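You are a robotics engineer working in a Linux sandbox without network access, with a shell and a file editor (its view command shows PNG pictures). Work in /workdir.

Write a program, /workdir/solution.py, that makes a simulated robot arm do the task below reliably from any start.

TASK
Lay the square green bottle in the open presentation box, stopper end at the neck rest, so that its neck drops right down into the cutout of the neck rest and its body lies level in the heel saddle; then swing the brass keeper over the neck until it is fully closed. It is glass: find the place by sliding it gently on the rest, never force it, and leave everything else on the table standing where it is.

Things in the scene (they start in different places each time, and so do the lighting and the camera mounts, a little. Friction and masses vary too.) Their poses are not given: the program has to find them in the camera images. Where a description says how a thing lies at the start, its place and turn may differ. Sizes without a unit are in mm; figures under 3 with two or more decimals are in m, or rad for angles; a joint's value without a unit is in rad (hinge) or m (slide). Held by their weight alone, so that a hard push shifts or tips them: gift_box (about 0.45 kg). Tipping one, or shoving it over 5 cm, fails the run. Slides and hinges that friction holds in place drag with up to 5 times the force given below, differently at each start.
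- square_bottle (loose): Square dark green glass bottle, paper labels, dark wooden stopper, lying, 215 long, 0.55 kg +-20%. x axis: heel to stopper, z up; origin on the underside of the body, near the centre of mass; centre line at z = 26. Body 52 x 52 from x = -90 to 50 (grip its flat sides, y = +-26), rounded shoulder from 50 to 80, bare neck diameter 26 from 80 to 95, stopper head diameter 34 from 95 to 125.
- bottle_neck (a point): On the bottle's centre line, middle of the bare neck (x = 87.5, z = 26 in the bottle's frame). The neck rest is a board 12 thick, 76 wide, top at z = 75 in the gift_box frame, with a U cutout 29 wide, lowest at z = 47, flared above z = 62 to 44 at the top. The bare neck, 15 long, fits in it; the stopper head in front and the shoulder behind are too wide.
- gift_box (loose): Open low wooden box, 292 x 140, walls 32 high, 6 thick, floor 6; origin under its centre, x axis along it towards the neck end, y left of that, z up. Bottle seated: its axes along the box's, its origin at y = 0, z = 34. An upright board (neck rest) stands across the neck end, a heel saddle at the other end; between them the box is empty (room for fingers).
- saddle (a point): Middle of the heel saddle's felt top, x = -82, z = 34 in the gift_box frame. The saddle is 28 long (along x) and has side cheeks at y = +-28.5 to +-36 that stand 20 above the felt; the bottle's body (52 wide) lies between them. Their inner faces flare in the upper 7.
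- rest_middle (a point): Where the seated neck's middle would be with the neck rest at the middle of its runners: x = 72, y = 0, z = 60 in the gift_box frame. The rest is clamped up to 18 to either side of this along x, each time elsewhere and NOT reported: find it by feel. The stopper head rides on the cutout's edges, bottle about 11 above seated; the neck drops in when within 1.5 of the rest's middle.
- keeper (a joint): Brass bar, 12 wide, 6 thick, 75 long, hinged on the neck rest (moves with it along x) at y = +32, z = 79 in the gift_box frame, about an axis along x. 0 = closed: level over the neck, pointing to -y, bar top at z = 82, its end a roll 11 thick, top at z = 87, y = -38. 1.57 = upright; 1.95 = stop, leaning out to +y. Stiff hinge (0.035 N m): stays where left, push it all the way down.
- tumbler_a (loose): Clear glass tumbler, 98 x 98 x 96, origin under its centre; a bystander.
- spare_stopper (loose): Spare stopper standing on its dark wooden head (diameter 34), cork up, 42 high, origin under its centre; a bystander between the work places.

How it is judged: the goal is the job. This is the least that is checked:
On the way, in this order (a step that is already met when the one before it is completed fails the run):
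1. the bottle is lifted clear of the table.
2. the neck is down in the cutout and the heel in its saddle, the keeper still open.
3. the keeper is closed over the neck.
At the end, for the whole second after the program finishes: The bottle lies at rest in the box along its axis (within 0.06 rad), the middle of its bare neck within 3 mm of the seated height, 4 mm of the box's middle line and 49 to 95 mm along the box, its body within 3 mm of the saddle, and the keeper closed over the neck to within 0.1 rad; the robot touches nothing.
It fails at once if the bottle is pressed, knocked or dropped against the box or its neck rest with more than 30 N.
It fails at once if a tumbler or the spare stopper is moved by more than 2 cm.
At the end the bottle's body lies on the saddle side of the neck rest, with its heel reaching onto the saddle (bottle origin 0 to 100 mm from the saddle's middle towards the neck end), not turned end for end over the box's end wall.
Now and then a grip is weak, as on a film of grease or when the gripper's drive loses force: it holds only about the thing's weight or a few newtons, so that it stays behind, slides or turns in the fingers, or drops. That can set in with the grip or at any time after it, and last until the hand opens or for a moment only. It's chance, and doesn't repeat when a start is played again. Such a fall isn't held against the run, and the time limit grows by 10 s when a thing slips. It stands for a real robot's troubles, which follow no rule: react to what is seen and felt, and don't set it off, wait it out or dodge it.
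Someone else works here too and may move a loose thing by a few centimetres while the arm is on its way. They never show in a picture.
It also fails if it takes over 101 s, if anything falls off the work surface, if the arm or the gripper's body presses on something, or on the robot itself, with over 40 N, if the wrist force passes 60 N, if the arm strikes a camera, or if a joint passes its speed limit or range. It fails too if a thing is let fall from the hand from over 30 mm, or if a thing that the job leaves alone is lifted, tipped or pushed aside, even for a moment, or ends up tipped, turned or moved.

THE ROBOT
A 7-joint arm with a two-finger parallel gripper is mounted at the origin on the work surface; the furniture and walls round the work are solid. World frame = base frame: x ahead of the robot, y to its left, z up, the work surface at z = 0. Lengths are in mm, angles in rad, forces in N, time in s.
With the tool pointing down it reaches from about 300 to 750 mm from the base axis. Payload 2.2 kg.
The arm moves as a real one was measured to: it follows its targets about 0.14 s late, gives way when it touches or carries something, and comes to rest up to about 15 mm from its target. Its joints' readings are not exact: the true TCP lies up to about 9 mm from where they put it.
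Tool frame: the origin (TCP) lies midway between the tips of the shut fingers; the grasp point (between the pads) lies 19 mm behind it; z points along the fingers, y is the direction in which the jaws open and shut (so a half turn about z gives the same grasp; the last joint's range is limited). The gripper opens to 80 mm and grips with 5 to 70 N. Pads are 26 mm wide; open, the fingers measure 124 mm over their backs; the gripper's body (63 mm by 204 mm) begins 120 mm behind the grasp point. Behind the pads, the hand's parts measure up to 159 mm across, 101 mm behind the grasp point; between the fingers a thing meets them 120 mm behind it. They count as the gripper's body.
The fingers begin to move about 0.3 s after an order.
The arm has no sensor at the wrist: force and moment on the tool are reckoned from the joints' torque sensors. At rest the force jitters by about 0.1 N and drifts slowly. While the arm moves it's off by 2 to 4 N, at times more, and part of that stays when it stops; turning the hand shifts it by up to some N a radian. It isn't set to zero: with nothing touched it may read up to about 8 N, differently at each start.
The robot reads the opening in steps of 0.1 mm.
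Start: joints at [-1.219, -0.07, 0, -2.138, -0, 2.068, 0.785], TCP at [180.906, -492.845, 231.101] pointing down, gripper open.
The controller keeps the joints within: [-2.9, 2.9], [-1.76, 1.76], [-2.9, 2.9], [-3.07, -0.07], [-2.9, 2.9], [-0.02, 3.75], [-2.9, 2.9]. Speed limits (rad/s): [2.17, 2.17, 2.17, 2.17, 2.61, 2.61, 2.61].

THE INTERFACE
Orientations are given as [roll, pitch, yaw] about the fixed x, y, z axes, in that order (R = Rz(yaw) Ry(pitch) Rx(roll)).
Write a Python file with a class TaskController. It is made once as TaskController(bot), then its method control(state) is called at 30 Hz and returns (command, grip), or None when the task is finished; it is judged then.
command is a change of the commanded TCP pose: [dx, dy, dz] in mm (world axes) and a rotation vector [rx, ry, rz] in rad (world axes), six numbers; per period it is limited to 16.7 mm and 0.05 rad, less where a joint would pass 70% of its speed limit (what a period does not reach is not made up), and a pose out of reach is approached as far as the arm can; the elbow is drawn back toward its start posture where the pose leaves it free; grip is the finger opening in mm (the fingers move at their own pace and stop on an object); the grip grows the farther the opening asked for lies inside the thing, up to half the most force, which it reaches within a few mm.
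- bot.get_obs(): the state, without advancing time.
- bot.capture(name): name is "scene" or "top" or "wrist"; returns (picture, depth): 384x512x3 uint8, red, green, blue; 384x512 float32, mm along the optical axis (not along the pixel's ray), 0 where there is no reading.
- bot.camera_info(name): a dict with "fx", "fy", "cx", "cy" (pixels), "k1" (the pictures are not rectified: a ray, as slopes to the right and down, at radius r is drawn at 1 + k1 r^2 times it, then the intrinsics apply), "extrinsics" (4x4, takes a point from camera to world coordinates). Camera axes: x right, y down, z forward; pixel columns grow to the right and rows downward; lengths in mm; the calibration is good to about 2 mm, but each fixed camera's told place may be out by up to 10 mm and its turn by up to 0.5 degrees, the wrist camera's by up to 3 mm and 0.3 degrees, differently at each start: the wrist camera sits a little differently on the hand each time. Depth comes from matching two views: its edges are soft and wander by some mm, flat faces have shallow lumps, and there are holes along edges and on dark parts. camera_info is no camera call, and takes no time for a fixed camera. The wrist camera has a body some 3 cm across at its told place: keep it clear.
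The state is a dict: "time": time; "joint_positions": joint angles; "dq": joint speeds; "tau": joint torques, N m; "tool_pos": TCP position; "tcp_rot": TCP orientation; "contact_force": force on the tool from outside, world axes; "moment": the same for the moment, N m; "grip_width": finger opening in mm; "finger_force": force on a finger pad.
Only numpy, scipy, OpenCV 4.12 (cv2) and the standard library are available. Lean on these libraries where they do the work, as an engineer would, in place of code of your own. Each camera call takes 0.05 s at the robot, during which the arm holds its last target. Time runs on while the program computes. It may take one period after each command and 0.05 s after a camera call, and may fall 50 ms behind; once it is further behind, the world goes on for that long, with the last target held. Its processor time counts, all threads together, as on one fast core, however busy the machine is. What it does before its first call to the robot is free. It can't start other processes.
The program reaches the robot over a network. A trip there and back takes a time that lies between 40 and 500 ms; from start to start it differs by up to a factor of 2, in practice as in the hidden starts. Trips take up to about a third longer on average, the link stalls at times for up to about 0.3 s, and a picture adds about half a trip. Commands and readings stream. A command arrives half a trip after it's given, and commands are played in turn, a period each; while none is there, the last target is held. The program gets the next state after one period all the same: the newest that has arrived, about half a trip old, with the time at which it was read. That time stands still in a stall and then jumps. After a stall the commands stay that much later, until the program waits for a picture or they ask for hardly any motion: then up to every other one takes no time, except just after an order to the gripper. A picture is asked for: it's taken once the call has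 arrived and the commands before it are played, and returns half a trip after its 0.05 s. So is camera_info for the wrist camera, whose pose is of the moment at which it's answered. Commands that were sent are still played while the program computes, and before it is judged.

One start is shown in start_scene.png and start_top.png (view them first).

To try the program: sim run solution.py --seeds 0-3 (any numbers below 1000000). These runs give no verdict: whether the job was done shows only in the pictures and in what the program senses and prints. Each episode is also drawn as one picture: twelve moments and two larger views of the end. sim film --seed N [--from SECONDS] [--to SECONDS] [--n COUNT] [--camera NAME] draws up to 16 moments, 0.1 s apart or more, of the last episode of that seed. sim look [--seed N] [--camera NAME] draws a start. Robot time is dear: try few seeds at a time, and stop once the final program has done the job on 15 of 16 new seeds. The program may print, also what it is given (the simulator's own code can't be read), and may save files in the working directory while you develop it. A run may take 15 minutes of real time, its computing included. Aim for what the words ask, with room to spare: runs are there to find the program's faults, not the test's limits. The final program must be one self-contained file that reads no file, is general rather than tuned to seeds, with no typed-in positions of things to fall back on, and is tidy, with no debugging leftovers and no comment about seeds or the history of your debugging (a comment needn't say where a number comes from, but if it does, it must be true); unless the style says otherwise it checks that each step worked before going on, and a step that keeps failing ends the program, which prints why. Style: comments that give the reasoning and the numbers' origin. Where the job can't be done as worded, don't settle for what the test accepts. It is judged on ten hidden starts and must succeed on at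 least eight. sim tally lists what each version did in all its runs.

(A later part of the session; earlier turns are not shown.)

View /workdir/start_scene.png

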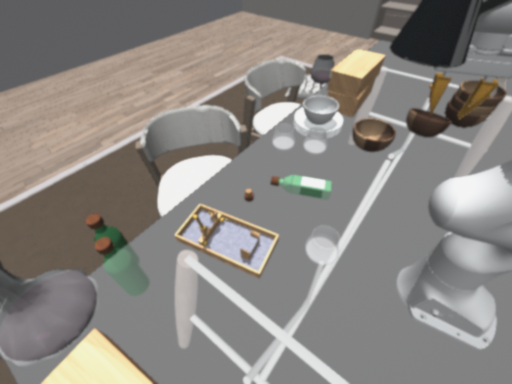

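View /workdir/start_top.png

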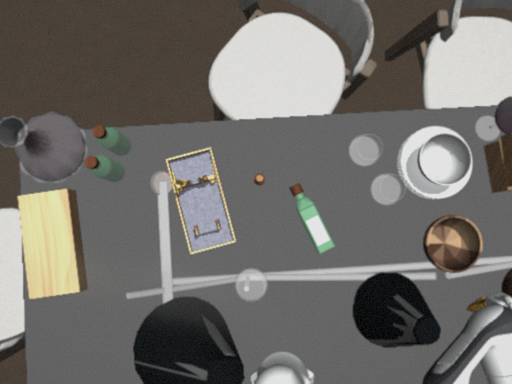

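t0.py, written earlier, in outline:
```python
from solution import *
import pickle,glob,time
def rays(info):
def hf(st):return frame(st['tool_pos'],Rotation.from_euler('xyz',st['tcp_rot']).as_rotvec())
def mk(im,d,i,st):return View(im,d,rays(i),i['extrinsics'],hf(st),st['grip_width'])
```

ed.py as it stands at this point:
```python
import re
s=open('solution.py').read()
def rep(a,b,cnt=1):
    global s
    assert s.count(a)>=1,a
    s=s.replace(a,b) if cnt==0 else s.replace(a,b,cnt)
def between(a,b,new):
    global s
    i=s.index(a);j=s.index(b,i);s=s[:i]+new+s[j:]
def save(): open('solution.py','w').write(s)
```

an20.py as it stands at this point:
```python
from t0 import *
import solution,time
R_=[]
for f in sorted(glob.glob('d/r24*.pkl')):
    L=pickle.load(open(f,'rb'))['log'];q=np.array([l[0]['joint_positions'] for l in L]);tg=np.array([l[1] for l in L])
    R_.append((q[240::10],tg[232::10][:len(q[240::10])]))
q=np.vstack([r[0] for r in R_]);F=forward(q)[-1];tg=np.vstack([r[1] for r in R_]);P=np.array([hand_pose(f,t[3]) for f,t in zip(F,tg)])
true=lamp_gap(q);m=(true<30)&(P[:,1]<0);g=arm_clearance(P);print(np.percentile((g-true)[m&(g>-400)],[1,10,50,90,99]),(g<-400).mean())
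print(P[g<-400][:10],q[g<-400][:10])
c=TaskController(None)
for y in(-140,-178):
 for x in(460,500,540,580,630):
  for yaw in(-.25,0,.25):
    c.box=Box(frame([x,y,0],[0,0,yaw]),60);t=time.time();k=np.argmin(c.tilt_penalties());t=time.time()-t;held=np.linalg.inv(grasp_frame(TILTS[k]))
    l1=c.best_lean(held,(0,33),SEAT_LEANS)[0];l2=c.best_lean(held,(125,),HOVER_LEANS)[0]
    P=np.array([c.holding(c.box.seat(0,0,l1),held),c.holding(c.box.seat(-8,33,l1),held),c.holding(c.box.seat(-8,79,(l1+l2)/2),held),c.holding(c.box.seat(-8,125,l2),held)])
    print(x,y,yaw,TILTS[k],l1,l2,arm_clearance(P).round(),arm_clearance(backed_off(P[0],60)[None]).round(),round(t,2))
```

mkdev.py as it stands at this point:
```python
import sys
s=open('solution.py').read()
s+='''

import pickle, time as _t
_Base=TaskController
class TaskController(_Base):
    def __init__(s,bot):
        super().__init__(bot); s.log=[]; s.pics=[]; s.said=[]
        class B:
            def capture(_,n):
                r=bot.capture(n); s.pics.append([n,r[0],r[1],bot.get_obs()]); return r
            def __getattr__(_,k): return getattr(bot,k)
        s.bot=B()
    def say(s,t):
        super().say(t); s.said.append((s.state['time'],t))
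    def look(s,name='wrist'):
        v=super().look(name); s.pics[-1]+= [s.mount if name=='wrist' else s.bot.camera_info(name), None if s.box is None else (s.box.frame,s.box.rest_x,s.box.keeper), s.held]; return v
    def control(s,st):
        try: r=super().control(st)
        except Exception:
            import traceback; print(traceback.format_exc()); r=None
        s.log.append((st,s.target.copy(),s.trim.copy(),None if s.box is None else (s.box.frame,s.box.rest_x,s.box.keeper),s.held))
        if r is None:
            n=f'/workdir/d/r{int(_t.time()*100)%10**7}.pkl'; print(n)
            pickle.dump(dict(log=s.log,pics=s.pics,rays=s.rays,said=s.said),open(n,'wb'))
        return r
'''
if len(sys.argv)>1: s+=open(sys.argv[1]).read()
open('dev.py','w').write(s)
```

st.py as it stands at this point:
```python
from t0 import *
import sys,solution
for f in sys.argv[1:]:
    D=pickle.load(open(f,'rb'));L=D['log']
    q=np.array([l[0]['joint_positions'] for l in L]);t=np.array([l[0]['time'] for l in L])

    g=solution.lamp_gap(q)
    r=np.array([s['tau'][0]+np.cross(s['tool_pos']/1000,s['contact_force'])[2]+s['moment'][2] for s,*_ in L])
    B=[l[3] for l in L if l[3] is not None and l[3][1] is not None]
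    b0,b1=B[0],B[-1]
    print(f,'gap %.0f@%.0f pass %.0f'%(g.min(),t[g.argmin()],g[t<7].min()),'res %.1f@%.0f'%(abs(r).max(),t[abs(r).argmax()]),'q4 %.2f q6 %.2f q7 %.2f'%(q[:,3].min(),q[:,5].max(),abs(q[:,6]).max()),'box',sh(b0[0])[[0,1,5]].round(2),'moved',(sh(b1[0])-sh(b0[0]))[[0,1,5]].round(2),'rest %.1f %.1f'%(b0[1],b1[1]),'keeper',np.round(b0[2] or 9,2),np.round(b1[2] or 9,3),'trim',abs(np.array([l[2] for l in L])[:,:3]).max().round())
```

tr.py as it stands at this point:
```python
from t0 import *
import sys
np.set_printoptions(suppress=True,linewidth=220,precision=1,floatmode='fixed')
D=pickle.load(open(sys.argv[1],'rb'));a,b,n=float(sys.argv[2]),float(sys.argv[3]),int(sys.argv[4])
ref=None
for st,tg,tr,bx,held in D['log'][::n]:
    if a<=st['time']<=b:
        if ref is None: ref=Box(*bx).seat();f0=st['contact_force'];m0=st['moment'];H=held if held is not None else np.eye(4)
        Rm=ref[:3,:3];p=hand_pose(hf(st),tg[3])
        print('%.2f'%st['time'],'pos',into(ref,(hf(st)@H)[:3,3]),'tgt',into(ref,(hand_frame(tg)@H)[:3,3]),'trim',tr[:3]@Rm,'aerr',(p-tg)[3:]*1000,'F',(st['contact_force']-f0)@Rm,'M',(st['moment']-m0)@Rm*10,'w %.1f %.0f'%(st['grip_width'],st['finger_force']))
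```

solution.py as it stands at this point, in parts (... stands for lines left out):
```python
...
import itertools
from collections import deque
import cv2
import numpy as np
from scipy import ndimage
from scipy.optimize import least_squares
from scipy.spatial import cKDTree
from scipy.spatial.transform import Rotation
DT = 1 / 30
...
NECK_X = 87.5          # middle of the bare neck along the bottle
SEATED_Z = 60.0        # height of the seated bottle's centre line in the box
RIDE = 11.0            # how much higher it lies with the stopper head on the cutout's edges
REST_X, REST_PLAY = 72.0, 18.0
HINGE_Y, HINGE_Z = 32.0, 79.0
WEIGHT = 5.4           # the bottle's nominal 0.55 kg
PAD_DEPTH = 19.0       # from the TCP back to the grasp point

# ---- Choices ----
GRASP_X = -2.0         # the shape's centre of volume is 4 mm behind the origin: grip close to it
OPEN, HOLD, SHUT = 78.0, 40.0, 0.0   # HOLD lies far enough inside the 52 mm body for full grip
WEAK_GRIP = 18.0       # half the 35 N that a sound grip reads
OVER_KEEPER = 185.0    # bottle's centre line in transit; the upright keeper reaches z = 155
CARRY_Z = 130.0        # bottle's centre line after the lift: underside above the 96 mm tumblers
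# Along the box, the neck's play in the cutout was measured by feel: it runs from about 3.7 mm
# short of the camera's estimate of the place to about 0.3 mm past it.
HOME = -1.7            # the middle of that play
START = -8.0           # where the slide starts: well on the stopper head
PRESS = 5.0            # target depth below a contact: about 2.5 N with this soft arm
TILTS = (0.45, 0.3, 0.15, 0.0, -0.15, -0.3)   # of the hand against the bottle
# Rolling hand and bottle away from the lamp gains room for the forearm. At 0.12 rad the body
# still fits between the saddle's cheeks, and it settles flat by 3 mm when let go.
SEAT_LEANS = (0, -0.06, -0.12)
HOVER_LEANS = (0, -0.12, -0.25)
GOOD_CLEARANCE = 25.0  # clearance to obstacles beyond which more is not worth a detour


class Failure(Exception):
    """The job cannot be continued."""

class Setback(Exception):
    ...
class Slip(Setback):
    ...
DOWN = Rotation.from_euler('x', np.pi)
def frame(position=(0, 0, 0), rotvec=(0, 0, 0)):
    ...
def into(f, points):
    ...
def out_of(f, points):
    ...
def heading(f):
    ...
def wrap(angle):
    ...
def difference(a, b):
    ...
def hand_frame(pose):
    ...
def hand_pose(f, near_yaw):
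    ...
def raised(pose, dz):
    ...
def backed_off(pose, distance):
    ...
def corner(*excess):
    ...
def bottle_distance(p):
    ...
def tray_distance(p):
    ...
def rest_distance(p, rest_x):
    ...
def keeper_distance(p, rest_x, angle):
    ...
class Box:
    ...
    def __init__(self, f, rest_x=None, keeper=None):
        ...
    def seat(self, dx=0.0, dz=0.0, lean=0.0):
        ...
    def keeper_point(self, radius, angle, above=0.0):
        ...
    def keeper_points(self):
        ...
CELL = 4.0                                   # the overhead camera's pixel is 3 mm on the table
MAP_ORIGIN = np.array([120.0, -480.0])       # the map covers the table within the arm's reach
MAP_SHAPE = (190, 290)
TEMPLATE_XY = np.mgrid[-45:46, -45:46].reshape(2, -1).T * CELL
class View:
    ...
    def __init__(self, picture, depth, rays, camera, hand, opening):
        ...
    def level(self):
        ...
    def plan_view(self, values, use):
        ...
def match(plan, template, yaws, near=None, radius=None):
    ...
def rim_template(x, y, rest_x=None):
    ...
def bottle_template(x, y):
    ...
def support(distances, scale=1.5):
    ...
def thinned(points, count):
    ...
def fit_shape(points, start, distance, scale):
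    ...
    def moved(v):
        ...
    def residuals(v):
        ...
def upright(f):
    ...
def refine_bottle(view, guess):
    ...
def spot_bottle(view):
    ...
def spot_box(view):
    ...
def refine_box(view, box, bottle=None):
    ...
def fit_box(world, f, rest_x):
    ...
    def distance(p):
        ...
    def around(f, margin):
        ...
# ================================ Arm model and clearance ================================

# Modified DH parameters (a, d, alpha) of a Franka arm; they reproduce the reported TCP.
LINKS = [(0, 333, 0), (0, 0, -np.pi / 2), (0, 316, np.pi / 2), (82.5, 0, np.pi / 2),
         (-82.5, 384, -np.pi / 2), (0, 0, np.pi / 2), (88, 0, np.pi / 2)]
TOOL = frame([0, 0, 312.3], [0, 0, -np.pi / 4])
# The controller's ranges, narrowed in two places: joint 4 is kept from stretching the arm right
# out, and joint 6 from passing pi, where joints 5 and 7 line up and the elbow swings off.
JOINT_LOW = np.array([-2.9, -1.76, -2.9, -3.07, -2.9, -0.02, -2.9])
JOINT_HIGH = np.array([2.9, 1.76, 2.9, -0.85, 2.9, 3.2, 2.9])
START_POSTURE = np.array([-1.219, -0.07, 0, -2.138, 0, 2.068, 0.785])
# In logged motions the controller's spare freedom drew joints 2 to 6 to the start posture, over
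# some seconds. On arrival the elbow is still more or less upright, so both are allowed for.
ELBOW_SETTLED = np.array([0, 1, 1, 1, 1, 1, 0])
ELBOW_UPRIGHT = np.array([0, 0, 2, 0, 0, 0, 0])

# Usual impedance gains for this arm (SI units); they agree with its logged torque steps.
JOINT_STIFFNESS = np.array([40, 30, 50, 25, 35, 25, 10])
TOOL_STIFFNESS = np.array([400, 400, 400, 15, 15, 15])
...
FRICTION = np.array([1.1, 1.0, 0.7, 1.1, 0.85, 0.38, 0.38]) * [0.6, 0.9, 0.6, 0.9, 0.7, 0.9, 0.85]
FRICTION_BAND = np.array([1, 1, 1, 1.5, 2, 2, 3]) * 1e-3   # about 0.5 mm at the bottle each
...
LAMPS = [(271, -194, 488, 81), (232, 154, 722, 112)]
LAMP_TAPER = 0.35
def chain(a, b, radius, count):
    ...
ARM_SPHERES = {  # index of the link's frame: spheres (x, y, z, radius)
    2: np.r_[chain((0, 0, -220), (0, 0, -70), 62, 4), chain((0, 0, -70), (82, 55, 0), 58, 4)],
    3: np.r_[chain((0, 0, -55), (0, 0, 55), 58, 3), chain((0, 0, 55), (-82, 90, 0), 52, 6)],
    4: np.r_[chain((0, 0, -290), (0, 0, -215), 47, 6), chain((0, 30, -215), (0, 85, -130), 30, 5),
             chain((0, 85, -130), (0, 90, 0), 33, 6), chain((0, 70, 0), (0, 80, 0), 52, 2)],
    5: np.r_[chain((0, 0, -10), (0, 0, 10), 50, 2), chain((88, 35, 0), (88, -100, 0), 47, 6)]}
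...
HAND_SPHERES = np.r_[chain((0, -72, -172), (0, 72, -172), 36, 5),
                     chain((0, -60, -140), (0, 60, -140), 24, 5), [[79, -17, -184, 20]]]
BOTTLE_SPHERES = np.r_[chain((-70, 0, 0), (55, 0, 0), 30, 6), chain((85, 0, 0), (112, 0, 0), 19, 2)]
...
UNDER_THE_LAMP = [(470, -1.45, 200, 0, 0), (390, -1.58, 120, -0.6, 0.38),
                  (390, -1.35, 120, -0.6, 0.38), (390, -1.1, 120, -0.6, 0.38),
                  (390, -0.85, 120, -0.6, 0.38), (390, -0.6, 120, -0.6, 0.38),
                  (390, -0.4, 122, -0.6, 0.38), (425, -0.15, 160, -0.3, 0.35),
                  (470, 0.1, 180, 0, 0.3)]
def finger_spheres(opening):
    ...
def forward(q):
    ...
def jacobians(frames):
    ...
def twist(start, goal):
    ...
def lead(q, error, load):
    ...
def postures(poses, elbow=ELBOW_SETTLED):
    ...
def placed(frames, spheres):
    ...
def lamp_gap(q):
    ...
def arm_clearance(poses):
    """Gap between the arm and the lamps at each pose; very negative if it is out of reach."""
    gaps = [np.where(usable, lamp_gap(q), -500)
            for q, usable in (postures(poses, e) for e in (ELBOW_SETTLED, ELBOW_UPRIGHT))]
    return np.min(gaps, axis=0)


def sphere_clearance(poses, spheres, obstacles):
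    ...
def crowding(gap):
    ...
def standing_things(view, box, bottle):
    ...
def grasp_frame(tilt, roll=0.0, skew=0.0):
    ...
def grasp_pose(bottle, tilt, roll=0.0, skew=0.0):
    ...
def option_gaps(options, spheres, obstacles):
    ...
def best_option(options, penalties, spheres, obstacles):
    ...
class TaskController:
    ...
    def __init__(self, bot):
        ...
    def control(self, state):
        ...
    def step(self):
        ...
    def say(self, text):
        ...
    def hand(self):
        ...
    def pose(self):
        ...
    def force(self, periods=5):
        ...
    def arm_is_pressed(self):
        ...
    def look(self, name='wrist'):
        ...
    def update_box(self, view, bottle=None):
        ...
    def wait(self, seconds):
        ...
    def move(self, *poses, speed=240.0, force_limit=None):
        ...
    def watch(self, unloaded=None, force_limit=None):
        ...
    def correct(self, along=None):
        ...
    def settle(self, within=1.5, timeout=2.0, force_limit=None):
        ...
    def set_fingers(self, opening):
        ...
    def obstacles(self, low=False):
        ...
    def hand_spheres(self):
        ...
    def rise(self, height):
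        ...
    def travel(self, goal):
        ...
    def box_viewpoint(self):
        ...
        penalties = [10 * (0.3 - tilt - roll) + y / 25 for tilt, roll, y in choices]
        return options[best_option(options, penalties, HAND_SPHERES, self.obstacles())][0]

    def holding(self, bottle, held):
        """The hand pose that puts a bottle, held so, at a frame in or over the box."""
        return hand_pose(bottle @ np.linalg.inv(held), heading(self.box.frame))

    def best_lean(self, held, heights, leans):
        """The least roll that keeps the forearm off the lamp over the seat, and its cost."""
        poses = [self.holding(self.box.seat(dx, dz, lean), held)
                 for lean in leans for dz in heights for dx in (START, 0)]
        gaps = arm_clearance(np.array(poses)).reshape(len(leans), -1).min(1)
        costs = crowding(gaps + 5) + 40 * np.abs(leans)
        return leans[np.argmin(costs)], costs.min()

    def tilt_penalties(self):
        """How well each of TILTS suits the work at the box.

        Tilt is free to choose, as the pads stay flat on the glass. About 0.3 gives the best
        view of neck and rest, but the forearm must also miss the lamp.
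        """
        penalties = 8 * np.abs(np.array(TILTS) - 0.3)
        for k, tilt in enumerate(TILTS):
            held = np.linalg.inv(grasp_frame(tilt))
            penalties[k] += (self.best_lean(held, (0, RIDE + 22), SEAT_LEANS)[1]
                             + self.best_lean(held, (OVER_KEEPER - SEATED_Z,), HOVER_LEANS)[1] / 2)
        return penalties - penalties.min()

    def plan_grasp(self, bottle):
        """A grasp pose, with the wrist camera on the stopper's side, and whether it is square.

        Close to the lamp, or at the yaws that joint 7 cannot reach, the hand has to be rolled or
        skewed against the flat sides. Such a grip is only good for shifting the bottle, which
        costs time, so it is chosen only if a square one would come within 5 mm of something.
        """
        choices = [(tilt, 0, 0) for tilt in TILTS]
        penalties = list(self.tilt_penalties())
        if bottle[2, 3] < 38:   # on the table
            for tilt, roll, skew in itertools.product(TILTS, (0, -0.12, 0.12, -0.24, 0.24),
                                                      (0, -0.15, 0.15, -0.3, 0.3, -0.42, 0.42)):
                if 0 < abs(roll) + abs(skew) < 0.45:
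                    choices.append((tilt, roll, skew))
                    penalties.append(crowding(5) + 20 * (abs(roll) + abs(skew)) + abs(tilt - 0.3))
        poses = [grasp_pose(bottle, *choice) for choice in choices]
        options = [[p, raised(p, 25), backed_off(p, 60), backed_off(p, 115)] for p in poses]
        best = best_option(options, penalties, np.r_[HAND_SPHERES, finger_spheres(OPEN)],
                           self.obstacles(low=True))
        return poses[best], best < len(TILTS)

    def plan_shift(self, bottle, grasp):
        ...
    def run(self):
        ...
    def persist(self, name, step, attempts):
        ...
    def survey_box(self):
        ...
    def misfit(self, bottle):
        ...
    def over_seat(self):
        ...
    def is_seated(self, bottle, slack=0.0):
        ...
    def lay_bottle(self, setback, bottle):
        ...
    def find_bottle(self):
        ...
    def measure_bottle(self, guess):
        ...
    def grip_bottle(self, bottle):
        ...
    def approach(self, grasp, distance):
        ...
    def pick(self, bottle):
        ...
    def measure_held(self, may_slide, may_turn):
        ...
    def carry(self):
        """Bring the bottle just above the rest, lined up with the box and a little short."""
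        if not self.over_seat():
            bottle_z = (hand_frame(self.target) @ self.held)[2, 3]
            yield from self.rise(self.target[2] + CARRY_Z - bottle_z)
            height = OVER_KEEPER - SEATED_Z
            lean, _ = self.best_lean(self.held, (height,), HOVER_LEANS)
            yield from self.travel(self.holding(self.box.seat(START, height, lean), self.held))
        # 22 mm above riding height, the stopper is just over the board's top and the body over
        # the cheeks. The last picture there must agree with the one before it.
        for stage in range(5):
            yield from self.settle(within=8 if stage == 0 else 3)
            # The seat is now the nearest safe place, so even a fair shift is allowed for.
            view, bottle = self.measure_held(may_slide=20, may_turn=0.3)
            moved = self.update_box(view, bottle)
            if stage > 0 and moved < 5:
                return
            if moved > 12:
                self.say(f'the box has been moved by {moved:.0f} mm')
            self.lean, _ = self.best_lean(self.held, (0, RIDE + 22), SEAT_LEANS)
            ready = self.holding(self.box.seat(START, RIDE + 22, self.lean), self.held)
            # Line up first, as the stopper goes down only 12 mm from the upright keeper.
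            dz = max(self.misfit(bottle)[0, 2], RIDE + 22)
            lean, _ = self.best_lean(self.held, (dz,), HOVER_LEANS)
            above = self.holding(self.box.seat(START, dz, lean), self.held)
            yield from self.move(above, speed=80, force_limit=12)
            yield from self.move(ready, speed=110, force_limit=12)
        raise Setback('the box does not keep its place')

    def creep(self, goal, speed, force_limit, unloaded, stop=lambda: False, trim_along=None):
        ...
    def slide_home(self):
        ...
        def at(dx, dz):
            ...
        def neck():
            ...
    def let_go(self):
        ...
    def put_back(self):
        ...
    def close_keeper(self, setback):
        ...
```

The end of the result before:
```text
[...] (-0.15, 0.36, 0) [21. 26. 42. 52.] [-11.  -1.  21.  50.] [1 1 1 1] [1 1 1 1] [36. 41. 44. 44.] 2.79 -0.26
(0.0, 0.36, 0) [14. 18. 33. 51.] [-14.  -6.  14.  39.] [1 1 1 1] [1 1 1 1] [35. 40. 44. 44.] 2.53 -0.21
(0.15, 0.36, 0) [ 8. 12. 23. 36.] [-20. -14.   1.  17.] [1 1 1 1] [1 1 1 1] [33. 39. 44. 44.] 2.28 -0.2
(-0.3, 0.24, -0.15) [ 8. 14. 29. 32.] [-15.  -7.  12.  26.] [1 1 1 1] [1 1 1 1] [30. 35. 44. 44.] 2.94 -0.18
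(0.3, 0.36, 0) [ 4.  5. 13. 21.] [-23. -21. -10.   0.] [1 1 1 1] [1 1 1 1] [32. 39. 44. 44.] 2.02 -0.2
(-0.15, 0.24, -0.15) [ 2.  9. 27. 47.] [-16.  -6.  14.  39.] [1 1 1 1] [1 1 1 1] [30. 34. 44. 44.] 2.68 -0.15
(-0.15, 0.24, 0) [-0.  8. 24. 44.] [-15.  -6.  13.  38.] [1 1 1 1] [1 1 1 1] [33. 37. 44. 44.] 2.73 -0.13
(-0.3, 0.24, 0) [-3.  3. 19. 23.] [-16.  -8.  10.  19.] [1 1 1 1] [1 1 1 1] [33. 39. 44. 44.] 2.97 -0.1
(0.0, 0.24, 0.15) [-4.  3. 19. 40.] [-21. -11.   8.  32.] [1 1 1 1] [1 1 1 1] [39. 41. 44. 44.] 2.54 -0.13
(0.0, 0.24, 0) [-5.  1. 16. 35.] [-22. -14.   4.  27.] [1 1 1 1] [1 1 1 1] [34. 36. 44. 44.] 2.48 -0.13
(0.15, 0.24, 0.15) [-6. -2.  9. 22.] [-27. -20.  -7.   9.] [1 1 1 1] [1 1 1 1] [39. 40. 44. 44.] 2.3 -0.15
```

```bash
cd /workdir && cat > an33.py <<'EOF'
from t0 import *
import solution as S,os
np.set_printoptions(linewidth=220,suppress=True,precision=2)
fs=sorted(glob.glob('d/r*.pkl'),key=os.path.getmtime)[-36:]
rows=[]
for f in fs:
    L=pickle.load(open(f,'rb'))['log'];q=np.array([l[0]['joint_positions'] for l in L])[240::6];tg=np.array([l[1] for l in L])[232::6][:len(q)]
    if len(q)==0: continue
    F=forward(q)[-1];P=np.array([hand_pose(a,t[3]) for a,t in zip(F,tg)])
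    true=lamp_gap(q);a,ua=postures(P);b,ub=postures(P,ELBOW_UPRIGHT);ga,gb=lamp_gap(a),lamp_gap(b)
    m=(np.minimum(true,np.minimum(ga,gb))<30)&(P[:,1]<0)
    rows.append(np.c_[true,ga,gb,q[:,5],q[:,2],a[:,2]][m])
    d=m&(abs(ga-gb)>8)
    if d.any():
        k=np.where(d)[0][np.minimum(ga,gb)[d].argmin()];print(f,P[k],'true %.0f settled %.0f upright %.0f'%(true[k],ga[k],gb[k]),'q3 %.2f %.2f q6 %.2f'%(q[k,2],a[k,2],q[k,5]))
R=np.vstack(rows)
for name,m in(('q6<3',R[:,3]<3),('q6>3',R[:,3]>=3),('differ',(R[:,3]<3)&(abs(R[:,1]-R[:,2])>8))):
    r=R[m];print(name,len(r))
    for n,g in(('settled',r[:,1]),('upright',r[:,2]),('min',r[:,1:3].min(1)),('mean',r[:,1:3].mean(1)),('min(s,mean)',np.minimum(r[:,1],r[:,1:3].mean(1)))):print('  ',n,np.percentile(g-r[:,0],[0,1,10,50,90,99,100]))
EOF
python3 an33.py
```

```text
d/r2356938.pkl [ 572.18 -115.31   86.45   -0.25   -0.04    0.47] true -0 settled 17 upright -3 q3 -0.08 -0.37 q6 3.12
d/r2411466.pkl [ 683.59 -166.6    22.28    3.26    0.25   -0.31] true 3 settled 9 upright -15 q3 -0.14 -0.19 q6 2.94
d/r2411624.pkl [ 661.44 -153.47   21.14    3.43    0.25   -0.15] true 6 settled 13 upright -5 q3 -0.09 -0.15 q6 2.76
d/r2426045.pkl [554.47 -87.71  12.33   3.59   0.02   0.3 ] true 15 settled 19 upright 11 q3 -0.03 -0.07 q6 2.15
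d/r2427121.pkl [ 600.14 -187.49   23.77   -0.27   -0.24    0.31] true 10 settled 20 upright -11 q3 -0.23 -0.33 q6 2.88
d/r2427338.pkl [564.96 -61.36  13.78   0.37  -0.01   0.3 ] true 32 settled 17 upright 44 q3 0.14 0.27 q6 2.95
d/r2432649.pkl [667.78 -49.1   84.58   0.08  -0.16   0.02] true 37 settled 37 upright 29 q3 -0.07 -0.08 q6 2.28
d/r2435283.pkl [ 634.13 -158.4    83.64   -0.04   -0.3    -0.  ] true 31 settled 30 upright 17 q3 -0.15 -0.14 q6 2.30
d/r2438472.pkl [ 626.82 -187.89   14.99    1.85   -0.     -0.31] true 13 settled 15 upright -9 q3 -0.18 -0.20 q6 2.62
d/r2442720.pkl [ 649.94 -133.12   18.98    3.61    0.25   -0.01] true 7 settled 19 upright 1 q3 -0.05 -0.14 q6 2.60
d/r2479697.pkl [ 657.56 -192.38   84.95    0.08   -0.31    0.16] true 21 settled 24 upright 8 q3 -0.14 -0.16 q6 2.60
d/r2480968.pkl [ 649.72 -188.05   84.46   -0.08   -0.3     0.16] true 26 settled 27 upright 11 q3 -0.15 -0.16 q6 2.53
d/r2481129.pkl [ 697.54 -150.06   86.44    0.04   -0.3     0.31] true 32 settled 37 upright 13 q3 -0.18 -0.22 q6 2.76
d/r2510219.pkl [ 652.01 -190.61   82.49    0.08   -0.3     0.14] true 23 settled 24 upright 9 q3 -0.15 -0.16 q6 2.58
d/r2511923.pkl [ 646.33 -186.29   83.93   -0.08   -0.3     0.15] true 29 settled 28 upright 12 q3 -0.16 -0.16 q6 2.52
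q6<3 1304
   settled [-26.82 -16.66  -6.42  -1.31   4.44  11.95  13.27]
   upright [-55.89 -45.66 -14.47  -5.54   0.02   9.38  13.47]
   min [-55.89 -45.66 -14.66  -5.57  -0.68   2.13   5.22]
   mean [-41.36 -30.06  -8.16  -3.55   0.43   5.23   7.45]
   min(s,mean) [-41.36 -30.06  -8.33  -3.6    0.35   5.22   7.45]
q6>3 250
   settled [-3.07 -2.53 -1.7  -0.   15.23 24.14 25.57]
   upright [-15.99 -15.85 -13.14  -0.15   2.81   9.81  11.59]
   min [-15.99 -15.85 -13.14  -1.02   2.81   9.81  11.59]
   mean [-9.23 -9.08 -7.29 -0.3   7.99 16.52 18.44]
   min(s,mean) [-9.23 -9.08 -7.29 -0.79  7.99 16.52 18.44]
differ 309
   settled [-26.82 -21.92  -3.83   1.41  10.98  12.64  13.27]
   upright [-55.89 -52.17 -22.02 -13.19  -1.65  12.47  13.47]
   min [-55.89 -52.17 -22.02 -13.69  -3.91   1.33   2.25]
   mean [-41.36 -36.99  -9.88  -5.73   3.36   6.5    7.45]
   min(s,mean) [-41.36 -36.99 -10.87  -6.13   2.94   6.5    7.45]
```

```bash
cd /workdir && cat > e10.py <<'EOF'
from ed import *
rep("""# Rolling hand and bottle away from the lamp gains room for the forearm. At 0.12 rad the body
# still fits between the saddle's cheeks, and it settles flat by 3 mm when let go.
SEAT_LEANS = (0, -0.06, -0.12)
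HOVER_LEANS = (0, -0.12, -0.25)""","""# Rolling hand and bottle away from the lamp gains room for the forearm. At 0.18 rad the body
# takes 54 of the 57 mm between the saddle's cheeks, and it settles flat by 4 mm when let go.
SEAT_LEANS = (0, -0.06, -0.12, -0.18)
HOVER_LEANS = (0, -0.12, -0.25, -0.35)""")
rep("and joint 6 from passing pi,","and joint 6 short of pi,")
rep("2.9, 3.2, 2.9])","2.9, 3.1, 2.9])")
rep("""# some seconds. On arrival the elbow is still more or less upright, so both are allowed for.""",
"""# some seconds. On arrival the elbow is still partly upright: the mean of the two postures'
# lamp gaps was mostly within 10 mm of the gap at the logged joints.""")
rep("return np.min(gaps, axis=0)","return np.mean(gaps, axis=0)")
rep("""    gaps = [np.where(usable, lamp_gap(q), -500)""","""    gaps = [np.where(usable, lamp_gap(q), -1000)""")
save()
EOF
python3 e10.py; python3 an20.py | tail -32; python3 mkdev.py && sim run dev.py --seeds 146,14 > o.txt 2>&1; cat o.txt; python3 st.py $(grep -o 'd/r.*pkl' o.txt)
```

```text
 [ 0.538  0.281 -0.079 -2.476 -0.285  3.049  1.22 ]
 [ 0.538  0.281 -0.079 -2.476 -0.278  3.051  1.216]]
460 -140 -0.25 0.15 0 -0.35 [22. 36. 26. 25.] [16.] 0.12
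460 -140 0 0.3 0 -0.25 [34. 31. -3. 13.] [7.] 0.12
460 -140 0.25 -0.3 -0.12 0 [19. 26. 34. 38.] [39.] 0.12
500 -140 -0.25 -0.15 -0.12 0 [16. 23. 29. 32.] [32.] 0.12
500 -140 0 0.3 0 -0.25 [18. 34. 16.  9.] [10.] 0.12
500 -140 0.25 -0.3 0 0 [16. 18. 26. 36.] [31.] 0.12
540 -140 -0.25 -0.15 -0.06 0 [17. 21. 26. 31.] [29.] 0.13
540 -140 0 -0.15 -0.06 0 [17. 20. 25. 31.] [30.] 0.13
540 -140 0.25 -0.3 0 0 [13. 24. 35. 42.] [26.] 0.13
580 -140 -0.25 0.0 -0.06 0 [20. 24. 29. 35.] [31.] 0.12
580 -140 0 0.0 -0.06 0 [14. 18. 24. 30.] [26.] 0.13
580 -140 0.25 -0.15 -0.06 0 [16. 27. 32. 36.] [34.] 0.13
630 -140 -0.25 0.15 0 0 [15. 21. 28. 37.] [25.] 0.13
630 -140 0 0.15 -0.06 0 [15. 18. 23. 28.] [23.] 0.12
630 -140 0.25 0.0 -0.12 0 [14. 25. 31. 32.] [35.] 0.12
460 -178 -0.25 0.15 0 -0.35 [ 2. 27. 19. -1.] [4.] 0.12
460 -178 0 0.3 0 -0.35 [12. 31. -9.  7.] [7.] 0.13
460 -178 0.25 -0.3 -0.18 0 [ 3. 11. 16. 20.] [27.] 0.13
500 -178 -0.25 -0.3 -0.18 -0.12 [11. 14. 17. 22.] [27.] 0.12
500 -178 0 -0.3 -0.18 0 [13. 16. 13. 12.] [32.] 0.12
500 -178 0.25 -0.3 -0.18 0 [12. 15. 16. 16.] [33.] 0.12
540 -178 -0.25 -0.15 -0.18 0 [14. 17. 14. 11.] [30.] 0.13
540 -178 0 -0.3 -0.18 0 [10. 22. 24. 19.] [26.] 0.13
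540 -178 0.25 -0.3 -0.18 0 [17. 26. 25. 24.] [36.] 0.13
580 -178 -0.25 0.0 -0.18 0 [16. 19. 16. 15.] [30.] 0.12
580 -178 0 -0.15 -0.18 0 [10. 22. 22. 18.] [30.] 0.12
580 -178 0.25 -0.15 -0.18 0 [12. 19. 19. 18.] [34.] 0.13
630 -178 -0.25 0.15 -0.18 0 [14. 22. 19. 18.] [31.] 0.12
630 -178 0 0.0 -0.18 0 [ 6. 17. 22. 19.] [28.] 0.13
630 -178 0.25 0.0 -0.18 0 [ 3. 14. 16. 15.] [27.] 0.12
seed 146: ran (49.28 s, 2.08 s of it while the program computed)
  peaks (forces smoothed over 0.04 s; joint_speed as a share of its limit): {'wrist_N': 6.75, 'joint_speed': 0.46}
  printed:
    [ 19.4 s] the bottle is lifted
    [ 36.9 s] the bottle is seated
    [ 47.7 s] done: the bottle is seated and the keeper closed
    /workdir/d/r2531280.pkl
seed 14: ran (59.04 s, 2.77 s of it while the program computed)
  peaks (forces smoothed over 0.04 s; joint_speed as a share of its limit): {'wrist_N': 7.39, 'joint_speed': 0.51}
  printed:
    [ 17.3 s] no square grip is possible here: shifting the bottle first
    [ 31.6 s] the bottle is lifted
    [ 47.8 s] the bottle is seated
    [ 57.5 s] done: the bottle is seated and the keeper closed
    /workdir/d/r2530787.pkl
seed 14 drawn, picture: /workdir/pics/film_40_14.png
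seed 146 drawn, picture: /workdir/pics/film_40_146.png
2 run
d/r2531280.pkl gap 18@9 pass 25 res 2.9@1 q4 -2.92 q6 2.69 q7 1.81 box [ 499.72 -172.6    -0.09] moved [-1.85 -1.15 -0.  ] rest 56.0 56.0 keeper 1.89 0.005 trim 6.0
d/r2530787.pkl gap -3@16 pass 20 res 2.9@1 q4 -2.92 q6 2.94 q7 2.46 box [601.14 164.99   0.18] moved [-0.84 -0.07  0.  ] rest 74.0 74.0 keeper 1.85 -0.01 trim 8.0
```

```bash
cd /workdir && cat > e11.py <<'EOF'
from ed import *
between("    def best_lean(", "    def plan_grasp(", '''    def best_lean(self, held, heights, leans):
        """The least roll that keeps the forearm off the lamp over the seat, and its cost."""
        poses = [self.holding(self.box.seat(dx, dz, lean), held)
                 for lean in leans for dz in heights for dx in (START, 0)]
        gaps = arm_clearance(np.array(poses)).reshape(len(leans), -1).min(1)
        costs = crowding(gaps + 5) + 2.4 * np.arange(len(leans))
        return leans[np.argmin(costs)], costs.min()

    def tilt_penalties(self):
        """How well each of TILTS suits the work at the box, the way down to it included.

        Tilt is free to choose, as the pads stay flat on the glass. About 0.3 gives the best
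        view of neck and rest, but the forearm must also miss the lamp.
        """
        penalties = 8 * np.abs(np.array(TILTS) - 0.3)
        for k, tilt in enumerate(TILTS):
            held = np.linalg.inv(grasp_frame(tilt))
            seat_lean, cost = self.best_lean(held, (0, READY), SEAT_LEANS)
            hover_lean, _ = self.best_lean(held, (HOVER,), HOVER_LEANS)
            way_down = np.linspace(self.holding(self.box.seat(START, HOVER, hover_lean), held),
                                   self.holding(self.box.seat(START, READY, seat_lean), held), 7)
            penalties[k] += cost + crowding(arm_clearance(way_down).min() + 5)
        return penalties - penalties.min()

''')
rep("""CARRY_Z = 130.0 """, """HOVER = OVER_KEEPER - SEATED_Z   # the same as a height above the seat
READY = RIDE + 22      # here the stopper is just over the board's top, the body over the cheeks
CARRY_Z = 130.0 """)
rep("""            height = OVER_KEEPER - SEATED_Z
            lean, _ = self.best_lean(self.held, (height,), HOVER_LEANS)
            yield from self.travel(self.holding(self.box.seat(START, height, lean), self.held))
        # 22 mm above riding height, the stopper is just over the board's top and the body over
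        # the cheeks. The last picture there must agree with the one before it.
""", """            lean, _ = self.best_lean(self.held, (HOVER,), HOVER_LEANS)
            yield from self.travel(self.holding(self.box.seat(START, HOVER, lean), self.held))
        # Someone may move the box, so the last picture must agree with the one before it.
""")
rep("RIDE + 22), SEAT_LEANS", "READY), SEAT_LEANS")
rep("START, RIDE + 22, self.lean", "START, READY, self.lean")
rep("[0, 2], RIDE + 22)", "[0, 2], READY)")
save()
EOF
python3 e11.py; grep -n "RIDE + 22" solution.py; python3 an20.py | tail -30
```

```text
43:READY = RIDE + 22      # here the stopper is just over the board's top, the body over the cheeks
460 -140 -0.25 0.15 0 -0.35 [22. 36. 26. 25.] [16.] 0.19
460 -140 0 0.3 0 -0.35 [34. 31.  8. 18.] [7.] 0.19
460 -140 0.25 -0.3 -0.12 0 [19. 26. 34. 38.] [39.] 0.19
500 -140 -0.25 0.15 0 -0.25 [ 9. 28. 31. 22.] [42.] 0.19
500 -140 0 0.3 0 -0.35 [18. 34. 26. 14.] [10.] 0.19
500 -140 0.25 -0.3 0 0 [16. 18. 26. 36.] [31.] 0.19
540 -140 -0.25 -0.15 -0.06 0 [17. 21. 26. 31.] [29.] 0.19
540 -140 0 -0.15 -0.06 0 [17. 20. 25. 31.] [30.] 0.19
540 -140 0.25 -0.3 0 0 [13. 24. 35. 42.] [26.] 0.19
580 -140 -0.25 0.0 -0.06 0 [20. 24. 29. 35.] [31.] 0.19
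580 -140 0 -0.15 -0.06 0 [14. 26. 33. 36.] [31.] 0.19
580 -140 0.25 -0.15 -0.06 0 [16. 27. 32. 36.] [34.] 0.19
630 -140 -0.25 0.15 0 0 [15. 21. 28. 37.] [25.] 0.19
630 -140 0 0.15 -0.06 0 [15. 18. 23. 28.] [23.] 0.19
630 -140 0.25 0.0 -0.12 0 [14. 25. 31. 32.] [35.] 0.18
460 -178 -0.25 0.0 -0.18 -0.35 [ 1. 21. 19. 13.] [33.] 0.19
460 -178 0 -0.3 -0.18 0 [ 2.  9. 12. 14.] [23.] 0.19
460 -178 0.25 -0.3 -0.18 0 [ 3. 11. 16. 20.] [27.] 0.18
500 -178 -0.25 -0.3 -0.18 -0.12 [11. 14. 17. 22.] [27.] 0.19
500 -178 0 -0.3 -0.18 -0.12 [13. 16. 21. 27.] [32.] 0.19
500 -178 0.25 -0.3 -0.18 0 [12. 15. 16. 16.] [33.] 0.19
540 -178 -0.25 -0.15 -0.18 -0.12 [14. 17. 21. 27.] [30.] 0.19
540 -178 0 -0.3 -0.18 0 [10. 22. 24. 19.] [26.] 0.19
540 -178 0.25 -0.3 -0.18 0 [17. 26. 25. 24.] [36.] 0.19
580 -178 -0.25 0.0 -0.18 0 [16. 19. 16. 15.] [30.] 0.19
580 -178 0 -0.15 -0.18 0 [10. 22. 22. 18.] [30.] 0.19
580 -178 0.25 -0.15 -0.18 0 [12. 19. 19. 18.] [34.] 0.19
630 -178 -0.25 0.15 -0.18 0 [14. 22. 19. 18.] [31.] 0.19
630 -178 0 0.0 -0.18 0 [ 6. 17. 22. 19.] [28.] 0.19
630 -178 0.25 0.0 -0.18 0 [ 3. 14. 16. 15.] [27.] 0.19
```

```bash
cd /workdir && for v in 1 2 3; do cat > x3.py <<EOF

class TaskController(TaskController):
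    t_drop=None
    def control(s,st):
        r=super().control(st)
        if r is None: return r
        if s.t_drop is None and s.held is not None and s.box.rest_x is not None:
            b=s.hand()@s.held; m=s.misfit(b)[0]
            if {1:b[2,3]>120 and abs(m[1])<220,2:abs(m[1])<10 and m[2]<90,3:abs(m[1])<10 and m[2]<36}[$v]:
                s.t_drop=st['time']; s.say(f'INJECT {m.round()}')
        if s.t_drop is not None and st['time']<s.t_drop+0.6: return r[0],56
        return r
EOF
python3 mkdev.py x3.py; cp dev.py dev$v.py; done; (sim run dev1.py --seeds 50; sim run dev2.py --seeds 51; sim run dev3.py --seeds 52) > o.txt 2>&1; cat o.txt
```

```text
seed 50: ran (59.13 s, 3.41 s of it while the program computed)
  peaks (forces smoothed over 0.04 s; joint_speed as a share of its limit): {'wrist_N': 9.2, 'joint_speed': 0.46}
  printed:
    [ 18.0 s] the bottle is lifted
    [ 19.4 s] INJECT [-31. 218.  71.]
    [ 20.7 s] laying the bottle in: the bottle slipped out of the fingers
    [ 31.8 s] the bottle is lifted
    [ 46.9 s] the bottle is seated
    [ 57.6 s] done: the bottle is seated and the keeper closed
    /workdir/d/r2542972.pkl
seed 50 drawn, picture: /workdir/pics/film_41_50.png
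1 run
seed 51: ran (74.76 s, 3.49 s of it while the program computed)
  peaks (forces smoothed over 0.04 s; joint_speed as a share of its limit): {'wrist_N': 13.63, 'joint_speed': 0.53}
  printed:
    [ 18.7 s] the bottle is lifted
    [ 23.5 s] INJECT [-7. -4. 89.]
    [ 26.7 s] laying the bottle in: the bottle has slid 34 mm and 0.04 rad in the fingers
    [ 45.4 s] the bottle is lifted
    [ 63.1 s] the bottle is seated
    [ 73.1 s] done: the bottle is seated and the keeper closed
    /workdir/d/r2551006.pkl
seed 51 drawn, picture: /workdir/pics/film_42_51.png
1 run
seed 52: ran (78.41 s, 3.51 s of it while the program computed)
  peaks (forces smoothed over 0.04 s; joint_speed as a share of its limit): {'wrist_N': 16.56, 'joint_speed': 0.53}
  printed:
    [ 19.2 s] the bottle is lifted
    [ 25.4 s] INJECT [-8. -5. 35.]
    [ 27.9 s] laying the bottle in: the bottle has slid 36 mm and 0.04 rad in the fingers
    [ 47.3 s] the bottle is lifted
    [ 65.6 s] the bottle is seated
    [ 76.8 s] done: the bottle is seated and the keeper closed
    /workdir/d/r2561778.pkl
seed 52 drawn, picture: /workdir/pics/film_43_52.png
1 run
```

View /workdir/pics/film_42_51.png

```bash
cd /workdir && python3 st.py $(grep -o 'd/r.*pkl' o.txt); python3 tr.py d/r2551006.pkl 23 38 10
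```

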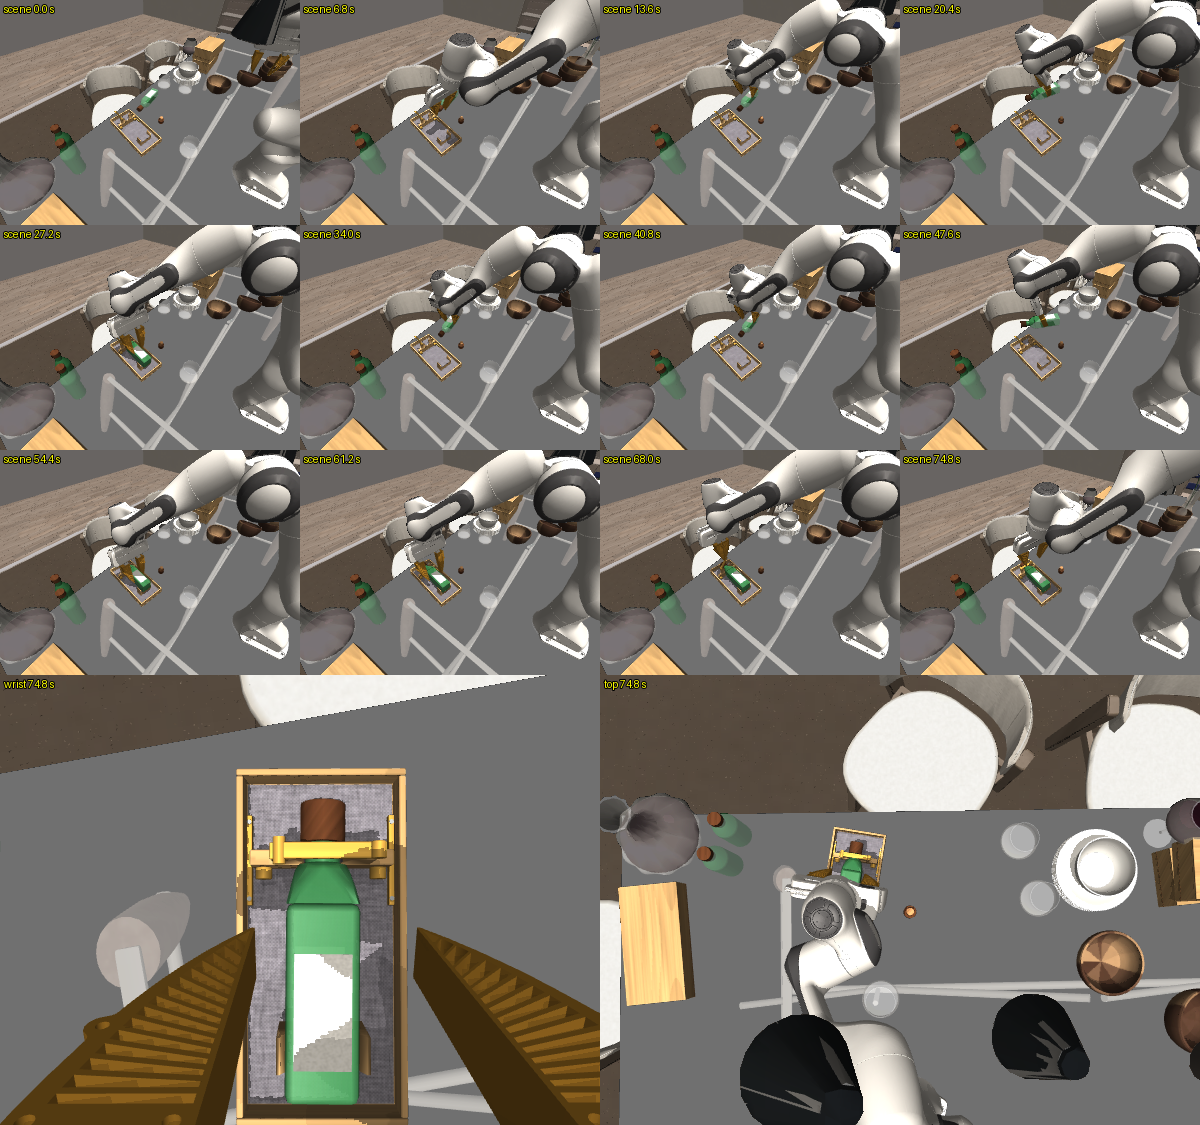

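```text
d/r2542972.pkl gap 12@48 pass 27 res 2.8@1 q4 -2.92 q6 2.86 q7 2.08 box [521.58  -6.24   0.24] moved [-2.8  -1.91 -0.  ] rest 63.0 63.0 keeper 1.92 0.005 trim 8.0
d/r2551006.pkl gap 18@7 pass 18 res 2.9@1 q4 -2.92 q6 2.67 q7 1.82 box [579.45 160.47  -0.14] moved [-1.98  1.07  0.  ] rest 71.5 71.5 keeper 1.89 0.005 trim 11.0
d/r2561778.pkl gap 14@31 pass 17 res 3.9@76 q4 -2.92 q6 2.77 q7 1.97 box [515.81 341.86  -0.25] moved [-2.33 -1.74 -0.  ] rest 88.0 88.0 keeper 1.88 0.005 trim 9.0
23.30 pos [ -6.8  -2.1 110.2] tgt [-8.0  0.0 72.9] trim [ 0.3 -0.1  4.1] aerr [-1.8 -7.1  5.8] F [0.0 0.0 0.0] M [0.0 0.0 0.0] w 50.3 35
23.64 pos [-7.1 -3.5 70.5] tgt [-8.0  0.0 39.7] trim [ 0.3 -0.1  4.1] aerr [-3.4 -9.1  4.0] F [ 0.3 -1.7 -1.2] M [ 4.5  0.1 -3.7] w 50.3 35
23.98 pos [-7.7 -3.3 36.7] tgt [-8.0  0.0 33.0] trim [ 0.3 -0.1  4.1] aerr [ -2.9 -10.8   2.2] F [-0.6 -1.5 -0.4] M [ 3.4 -4.2 -4.0] w 50.6 28
24.30 pos [-5.0 -0.7 35.9] tgt [-8.0  0.0 33.0] trim [ 0.3 -0.1  4.1] aerr [-3.5 -3.2  6.5] F [ 1.2 -2.2  6.0] M [ 5.2  5.9 -4.2] w 56.0 0
24.51 pos [-3.3 -0.3 37.1] tgt [-8.0  0.0 33.0] trim [-1.8 -0.0  2.3] aerr [-4.9  0.4  8.7] F [ 0.0 -1.5  5.2] M [ 3.4  5.8 -2.9] w 56.0 0
24.98 pos [-3.5 -1.5 37.1] tgt [-8.0  0.0 33.0] trim [-3.9  0.5  0.4] aerr [-3.5  1.1  6.4] F [ 1.4 -4.2  9.6] M [-8.3  8.0  2.8] w 49.7 35
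25.30 pos [-3.6 -1.4 37.0] tgt [-8.0  0.0 33.0] trim [-6.0  1.1 -1.4] aerr [ 0.3 -0.7  7.1] F [ 2.5 -4.5 10.5] M [-8.2  2.5 -1.5] w 49.7 35
25.64 pos [-3.7 -1.4 37.0] tgt [-8.0  0.0 33.0] trim [-8.0  1.8 -3.2] aerr [-0.0  0.5  6.5] F [ 2.2 -4.8 10.3] M [-9.8 -0.2 -1.0] w 49.7 35
25.98 pos [-3.7 -1.4 37.0] tgt [-8.0  0.0 33.0] trim [-10.0   2.4  -5.0] aerr [-0.7  0.1  6.2] F [ 3.4 -4.8 10.9] M [-10.5  -3.5   0.2] w 49.7 35
26.89 pos [-3.9 -1.4 36.9] tgt [-8.0 -0.0 33.7] trim [-11.7   3.0  -6.6] aerr [-0.3  0.5  5.7] F [ 5.1 -5.6 11.9] M [-11.1  -2.5   0.0] w 49.7 35
27.24 pos [-3.9 -1.3 37.2] tgt [-7.3 -0.0 81.0] trim [-11.7   3.0  -6.6] aerr [-1.8 -1.6  7.0] F [ 6.9 -5.4  3.3] M [ -4.5 -12.8  -2.0] w 49.7 35
27.58 pos [-7.5  1.0 60.6] tgt [ -6.7  -0.0 126.3] trim [-11.7   3.0  -6.6] aerr [  6.8 -17.6  -9.4] F [ 0.6 -1.5 -1.4] M [ 9.5  1.6 -6.2] w 49.6 35
27.92 pos [-12.0   1.9 118.7] tgt [  2.7 -11.4 126.7] trim [-11.7   3.0  -6.6] aerr [-87.7 -10.3  -7.3] F [ 2.5 -0.1  0.8] M [1.5 5.1 1.2] w 49.6 35
28.25 pos [ -9.3  -9.8 118.2] tgt [ 36.6 -53.0 126.2] trim [-11.7   3.0  -6.6] aerr [-333.7   -4.7  -11.5] F [-0.9 -1.6 -0.3] M [ 7.7 -1.2 -5.9] w 49.6 35
28.57 pos [ 22.7 -49.2 114.0] tgt [ 70.7 -96.5 125.7] trim [-11.7   3.0  -6.6] aerr [-380.6   -5.6  -11.3] F [-0.1 -0.4 -1.0] M [ 6.7 -1.7 -1.7] w 49.6 35
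28.91 pos [ 57.0 -93.2 113.7] tgt [ 103.6 -140.6  125.2] trim [-11.7   3.0  -6.6] aerr [-374.7    2.9  -20.0] F [ 1.6  1.4 -0.7] M [ 7.3  5.1 -0.9] w 49.6 35
29.25 pos [  97.6 -134.5  114.0] tgt [ 135.0 -184.9  124.7] trim [-11.7   3.0  -6.6] aerr [-363.5    2.7   -6.5] F [ 1.2 -0.7 -0.2] M [14.3  7.2 -5.6] w 49.6 35
29.57 pos [ 130.4 -177.3  108.3] tgt [ 160.1 -221.9  124.4] trim [-11.7   3.0  -6.6] aerr [-304.7   -5.4    3.0] F [ 0.1  1.4 -0.8] M [10.6 10.3 -2.9] w 49.6 35
29.91 pos [ 150.4 -217.0  109.0] tgt [ 163.8 -227.4  122.7] trim [-11.7   3.0  -6.6] aerr [-62.0  -5.0   1.5] F [-0.6 -0.8 -0.5] M [11.4 12.6 -3.3] w 49.6 35
30.23 pos [ 153.0 -223.3  109.6] tgt [ 163.5 -227.4  100.3] trim [-11.7   3.0  -6.6] aerr [-8.3  5.5 -0.2] F [ 0.3 -1.2  0.4] M [18.1 15.2 -5.9] w 49.6 35
30.56 pos [ 153.8 -223.5   92.2] tgt [ 163.1 -227.4   70.3] trim [-11.7   3.0  -6.6] aerr [-0.8  4.5  3.7] F [ 0.5 -1.7  0.4] M [17.3 14.1 -5.3] w 49.6 35
30.92 pos [ 152.5 -222.6   54.9] tgt [ 162.7 -227.4   40.3] trim [-11.7   3.0  -6.6] aerr [-0.1  8.2  1.4] F [ 0.2 -1.1 -0.9] M [15.1 14.6 -5.3] w 49.6 35
31.25 pos [ 152.0 -222.3   25.9] tgt [ 162.4 -227.4   25.3] trim [-11.7   3.0  -6.6] aerr [3.4 8.4 1.7] F [-1.4 -0.6 -0.1] M [16.4 10.9 -1.7] w 49.6 35
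31.57 pos [ 151.2 -225.0   10.5] tgt [ 162.4 -227.4   25.3] trim [-11.7   3.0  -6.6] aerr [ 4.6 13.3  3.8] F [-2.9  0.9 -0.1] M [12.9 10.0  0.1] w 49.6 35
31.90 pos [ 151.3 -225.5   10.7] tgt [ 162.4 -227.4   18.4] trim [-11.7   3.0  -6.6] aerr [ 5.0 13.9  0.8] F [-1.5  1.0 -0.4] M [11.3 10.8 -1.4] w 49.6 35
32.25 pos [ 150.8 -225.9    8.1] tgt [ 162.2 -227.4    8.6] trim [-11.7   3.0  -6.6] aerr [ 6.8 17.4 -3.2] F [ 0.5 -0.8 -0.5] M [14.6 15.0 -5.9] w 49.6 35
32.58 pos [ 153.5 -225.9   -0.2] tgt [ 162.1 -227.4   -1.2] trim [-11.7   3.0  -6.6] aerr [12.8  9.0 -4.6] F [-1.7 -0.8  3.1] M [11.7 17.5 -5.4] w 49.6 35
32.92 pos [ 153.5 -225.8   -0.4] tgt [ 161.9 -227.4  -11.1] trim [-11.7   3.0  -6.6] aerr [ 12.9  10.1 -10.6] F [-2.0 -1.0  8.8] M [ 9.9 21.8 -7.5] w 49.6 35
33.25 pos [ 153.4 -225.8   -0.5] tgt [ 153.4 -225.8   -0.5] trim [-11.7   3.0  -6.6] aerr [ 0.0 -0.0 -0.1] F [-3.4 -0.5 12.6] M [ 8.4 24.1 -7.9] w 49.6 35
33.58 pos [ 153.5 -225.8   -0.7] tgt [ 153.4 -225.8   -0.5] trim [-11.7   3.0  -6.6] aerr [-3.0 -2.2 -2.6] F [-4.3 -0.9 15.9] M [ 3.3 25.7 -6.3] w 49.6 35
33.88 pos [ 153.1 -225.4   -0.8] tgt [ 153.4 -225.8   -0.5] trim [-11.7   3.0  -6.6] aerr [  3.7  -3.2 -13.1] F [1.6 0.2 7.2] M [ 6.5  5.4 -2.2] w 50.5 10
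34.24 pos [ 146.0 -225.9   -8.1] tgt [ 153.4 -225.7   -0.2] trim [-11.7   3.0  -6.6] aerr [ 4.3 10.5 -9.7] F [2.0 0.7 5.6] M [ 5.8 16.2 -8.7] w 77.5 0
34.58 pos [ 145.6 -225.3   -8.9] tgt [ 151.3 -218.7   22.3] trim [-11.7   3.0  -6.6] aerr [ 5.4 11.8 -9.6] F [ 1.4 -0.2  6.0] M [ 8.4 14.8 -7.5] w 78.0 0
34.92 pos [ 147.3 -223.0   -5.8] tgt [ 148.5 -209.1   53.1] trim [-11.7   3.0  -6.6] aerr [ 8.5  5.4 -9.9] F [0.2 0.4 5.3] M [ 6.5 13.2 -5.2] w 78.0 0
35.24 pos [ 147.1 -210.3   26.1] tgt [ 148.3 -208.0   66.1] trim [-11.7   3.0  -6.6] aerr [ 15.9   1.0 -17.9] F [-0.3  0.4  5.9] M [ 7.3 11.9 -3.7] w 78.0 0
35.58 pos [ 145.7 -203.8   49.6] tgt [ 148.9 -208.0  104.3] trim [-11.7   3.0  -6.6] aerr [ 13.5  -3.5 -20.2] F [1.0 0.9 5.1] M [ 4.6 14.6 -6.6] w 78.0 0
35.91 pos [ 143.6 -207.9   83.7] tgt [ 148.9 -208.0  104.3] trim [-11.7   3.0  -6.6] aerr [  0.9  -2.1 -19.0] F [0.5 0.0 5.8] M [ 5.0 13.0 -5.3] w 78.0 0
36.94 pos [ 141.2 -208.6   96.4] tgt [ 147.6 -204.0   93.2] trim [-10.3   3.2  -4.9] aerr [-11.1   0.1 -19.9] F [-0.4 -2.6  7.9] M [17.6 11.2 -3.7] w 78.0 0
37.05 pos [ 141.1 -208.6   96.4] tgt [ 145.3 -196.6   73.2] trim [-10.3   3.2  -4.9] aerr [-31.3   0.8 -27.8] F [-0.8 -2.8  8.3] M [18.9 10.5 -2.9] w 78.0 0
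37.59 pos [ 142.0 -198.6   69.9] tgt [ 145.3 -196.6   73.2] trim [-10.0   3.4  -4.6] aerr [ -4.8   3.7 -16.9] F [-0.2 -1.3  5.9] M [11.8 12.1 -4.4] w 78.0 0
```

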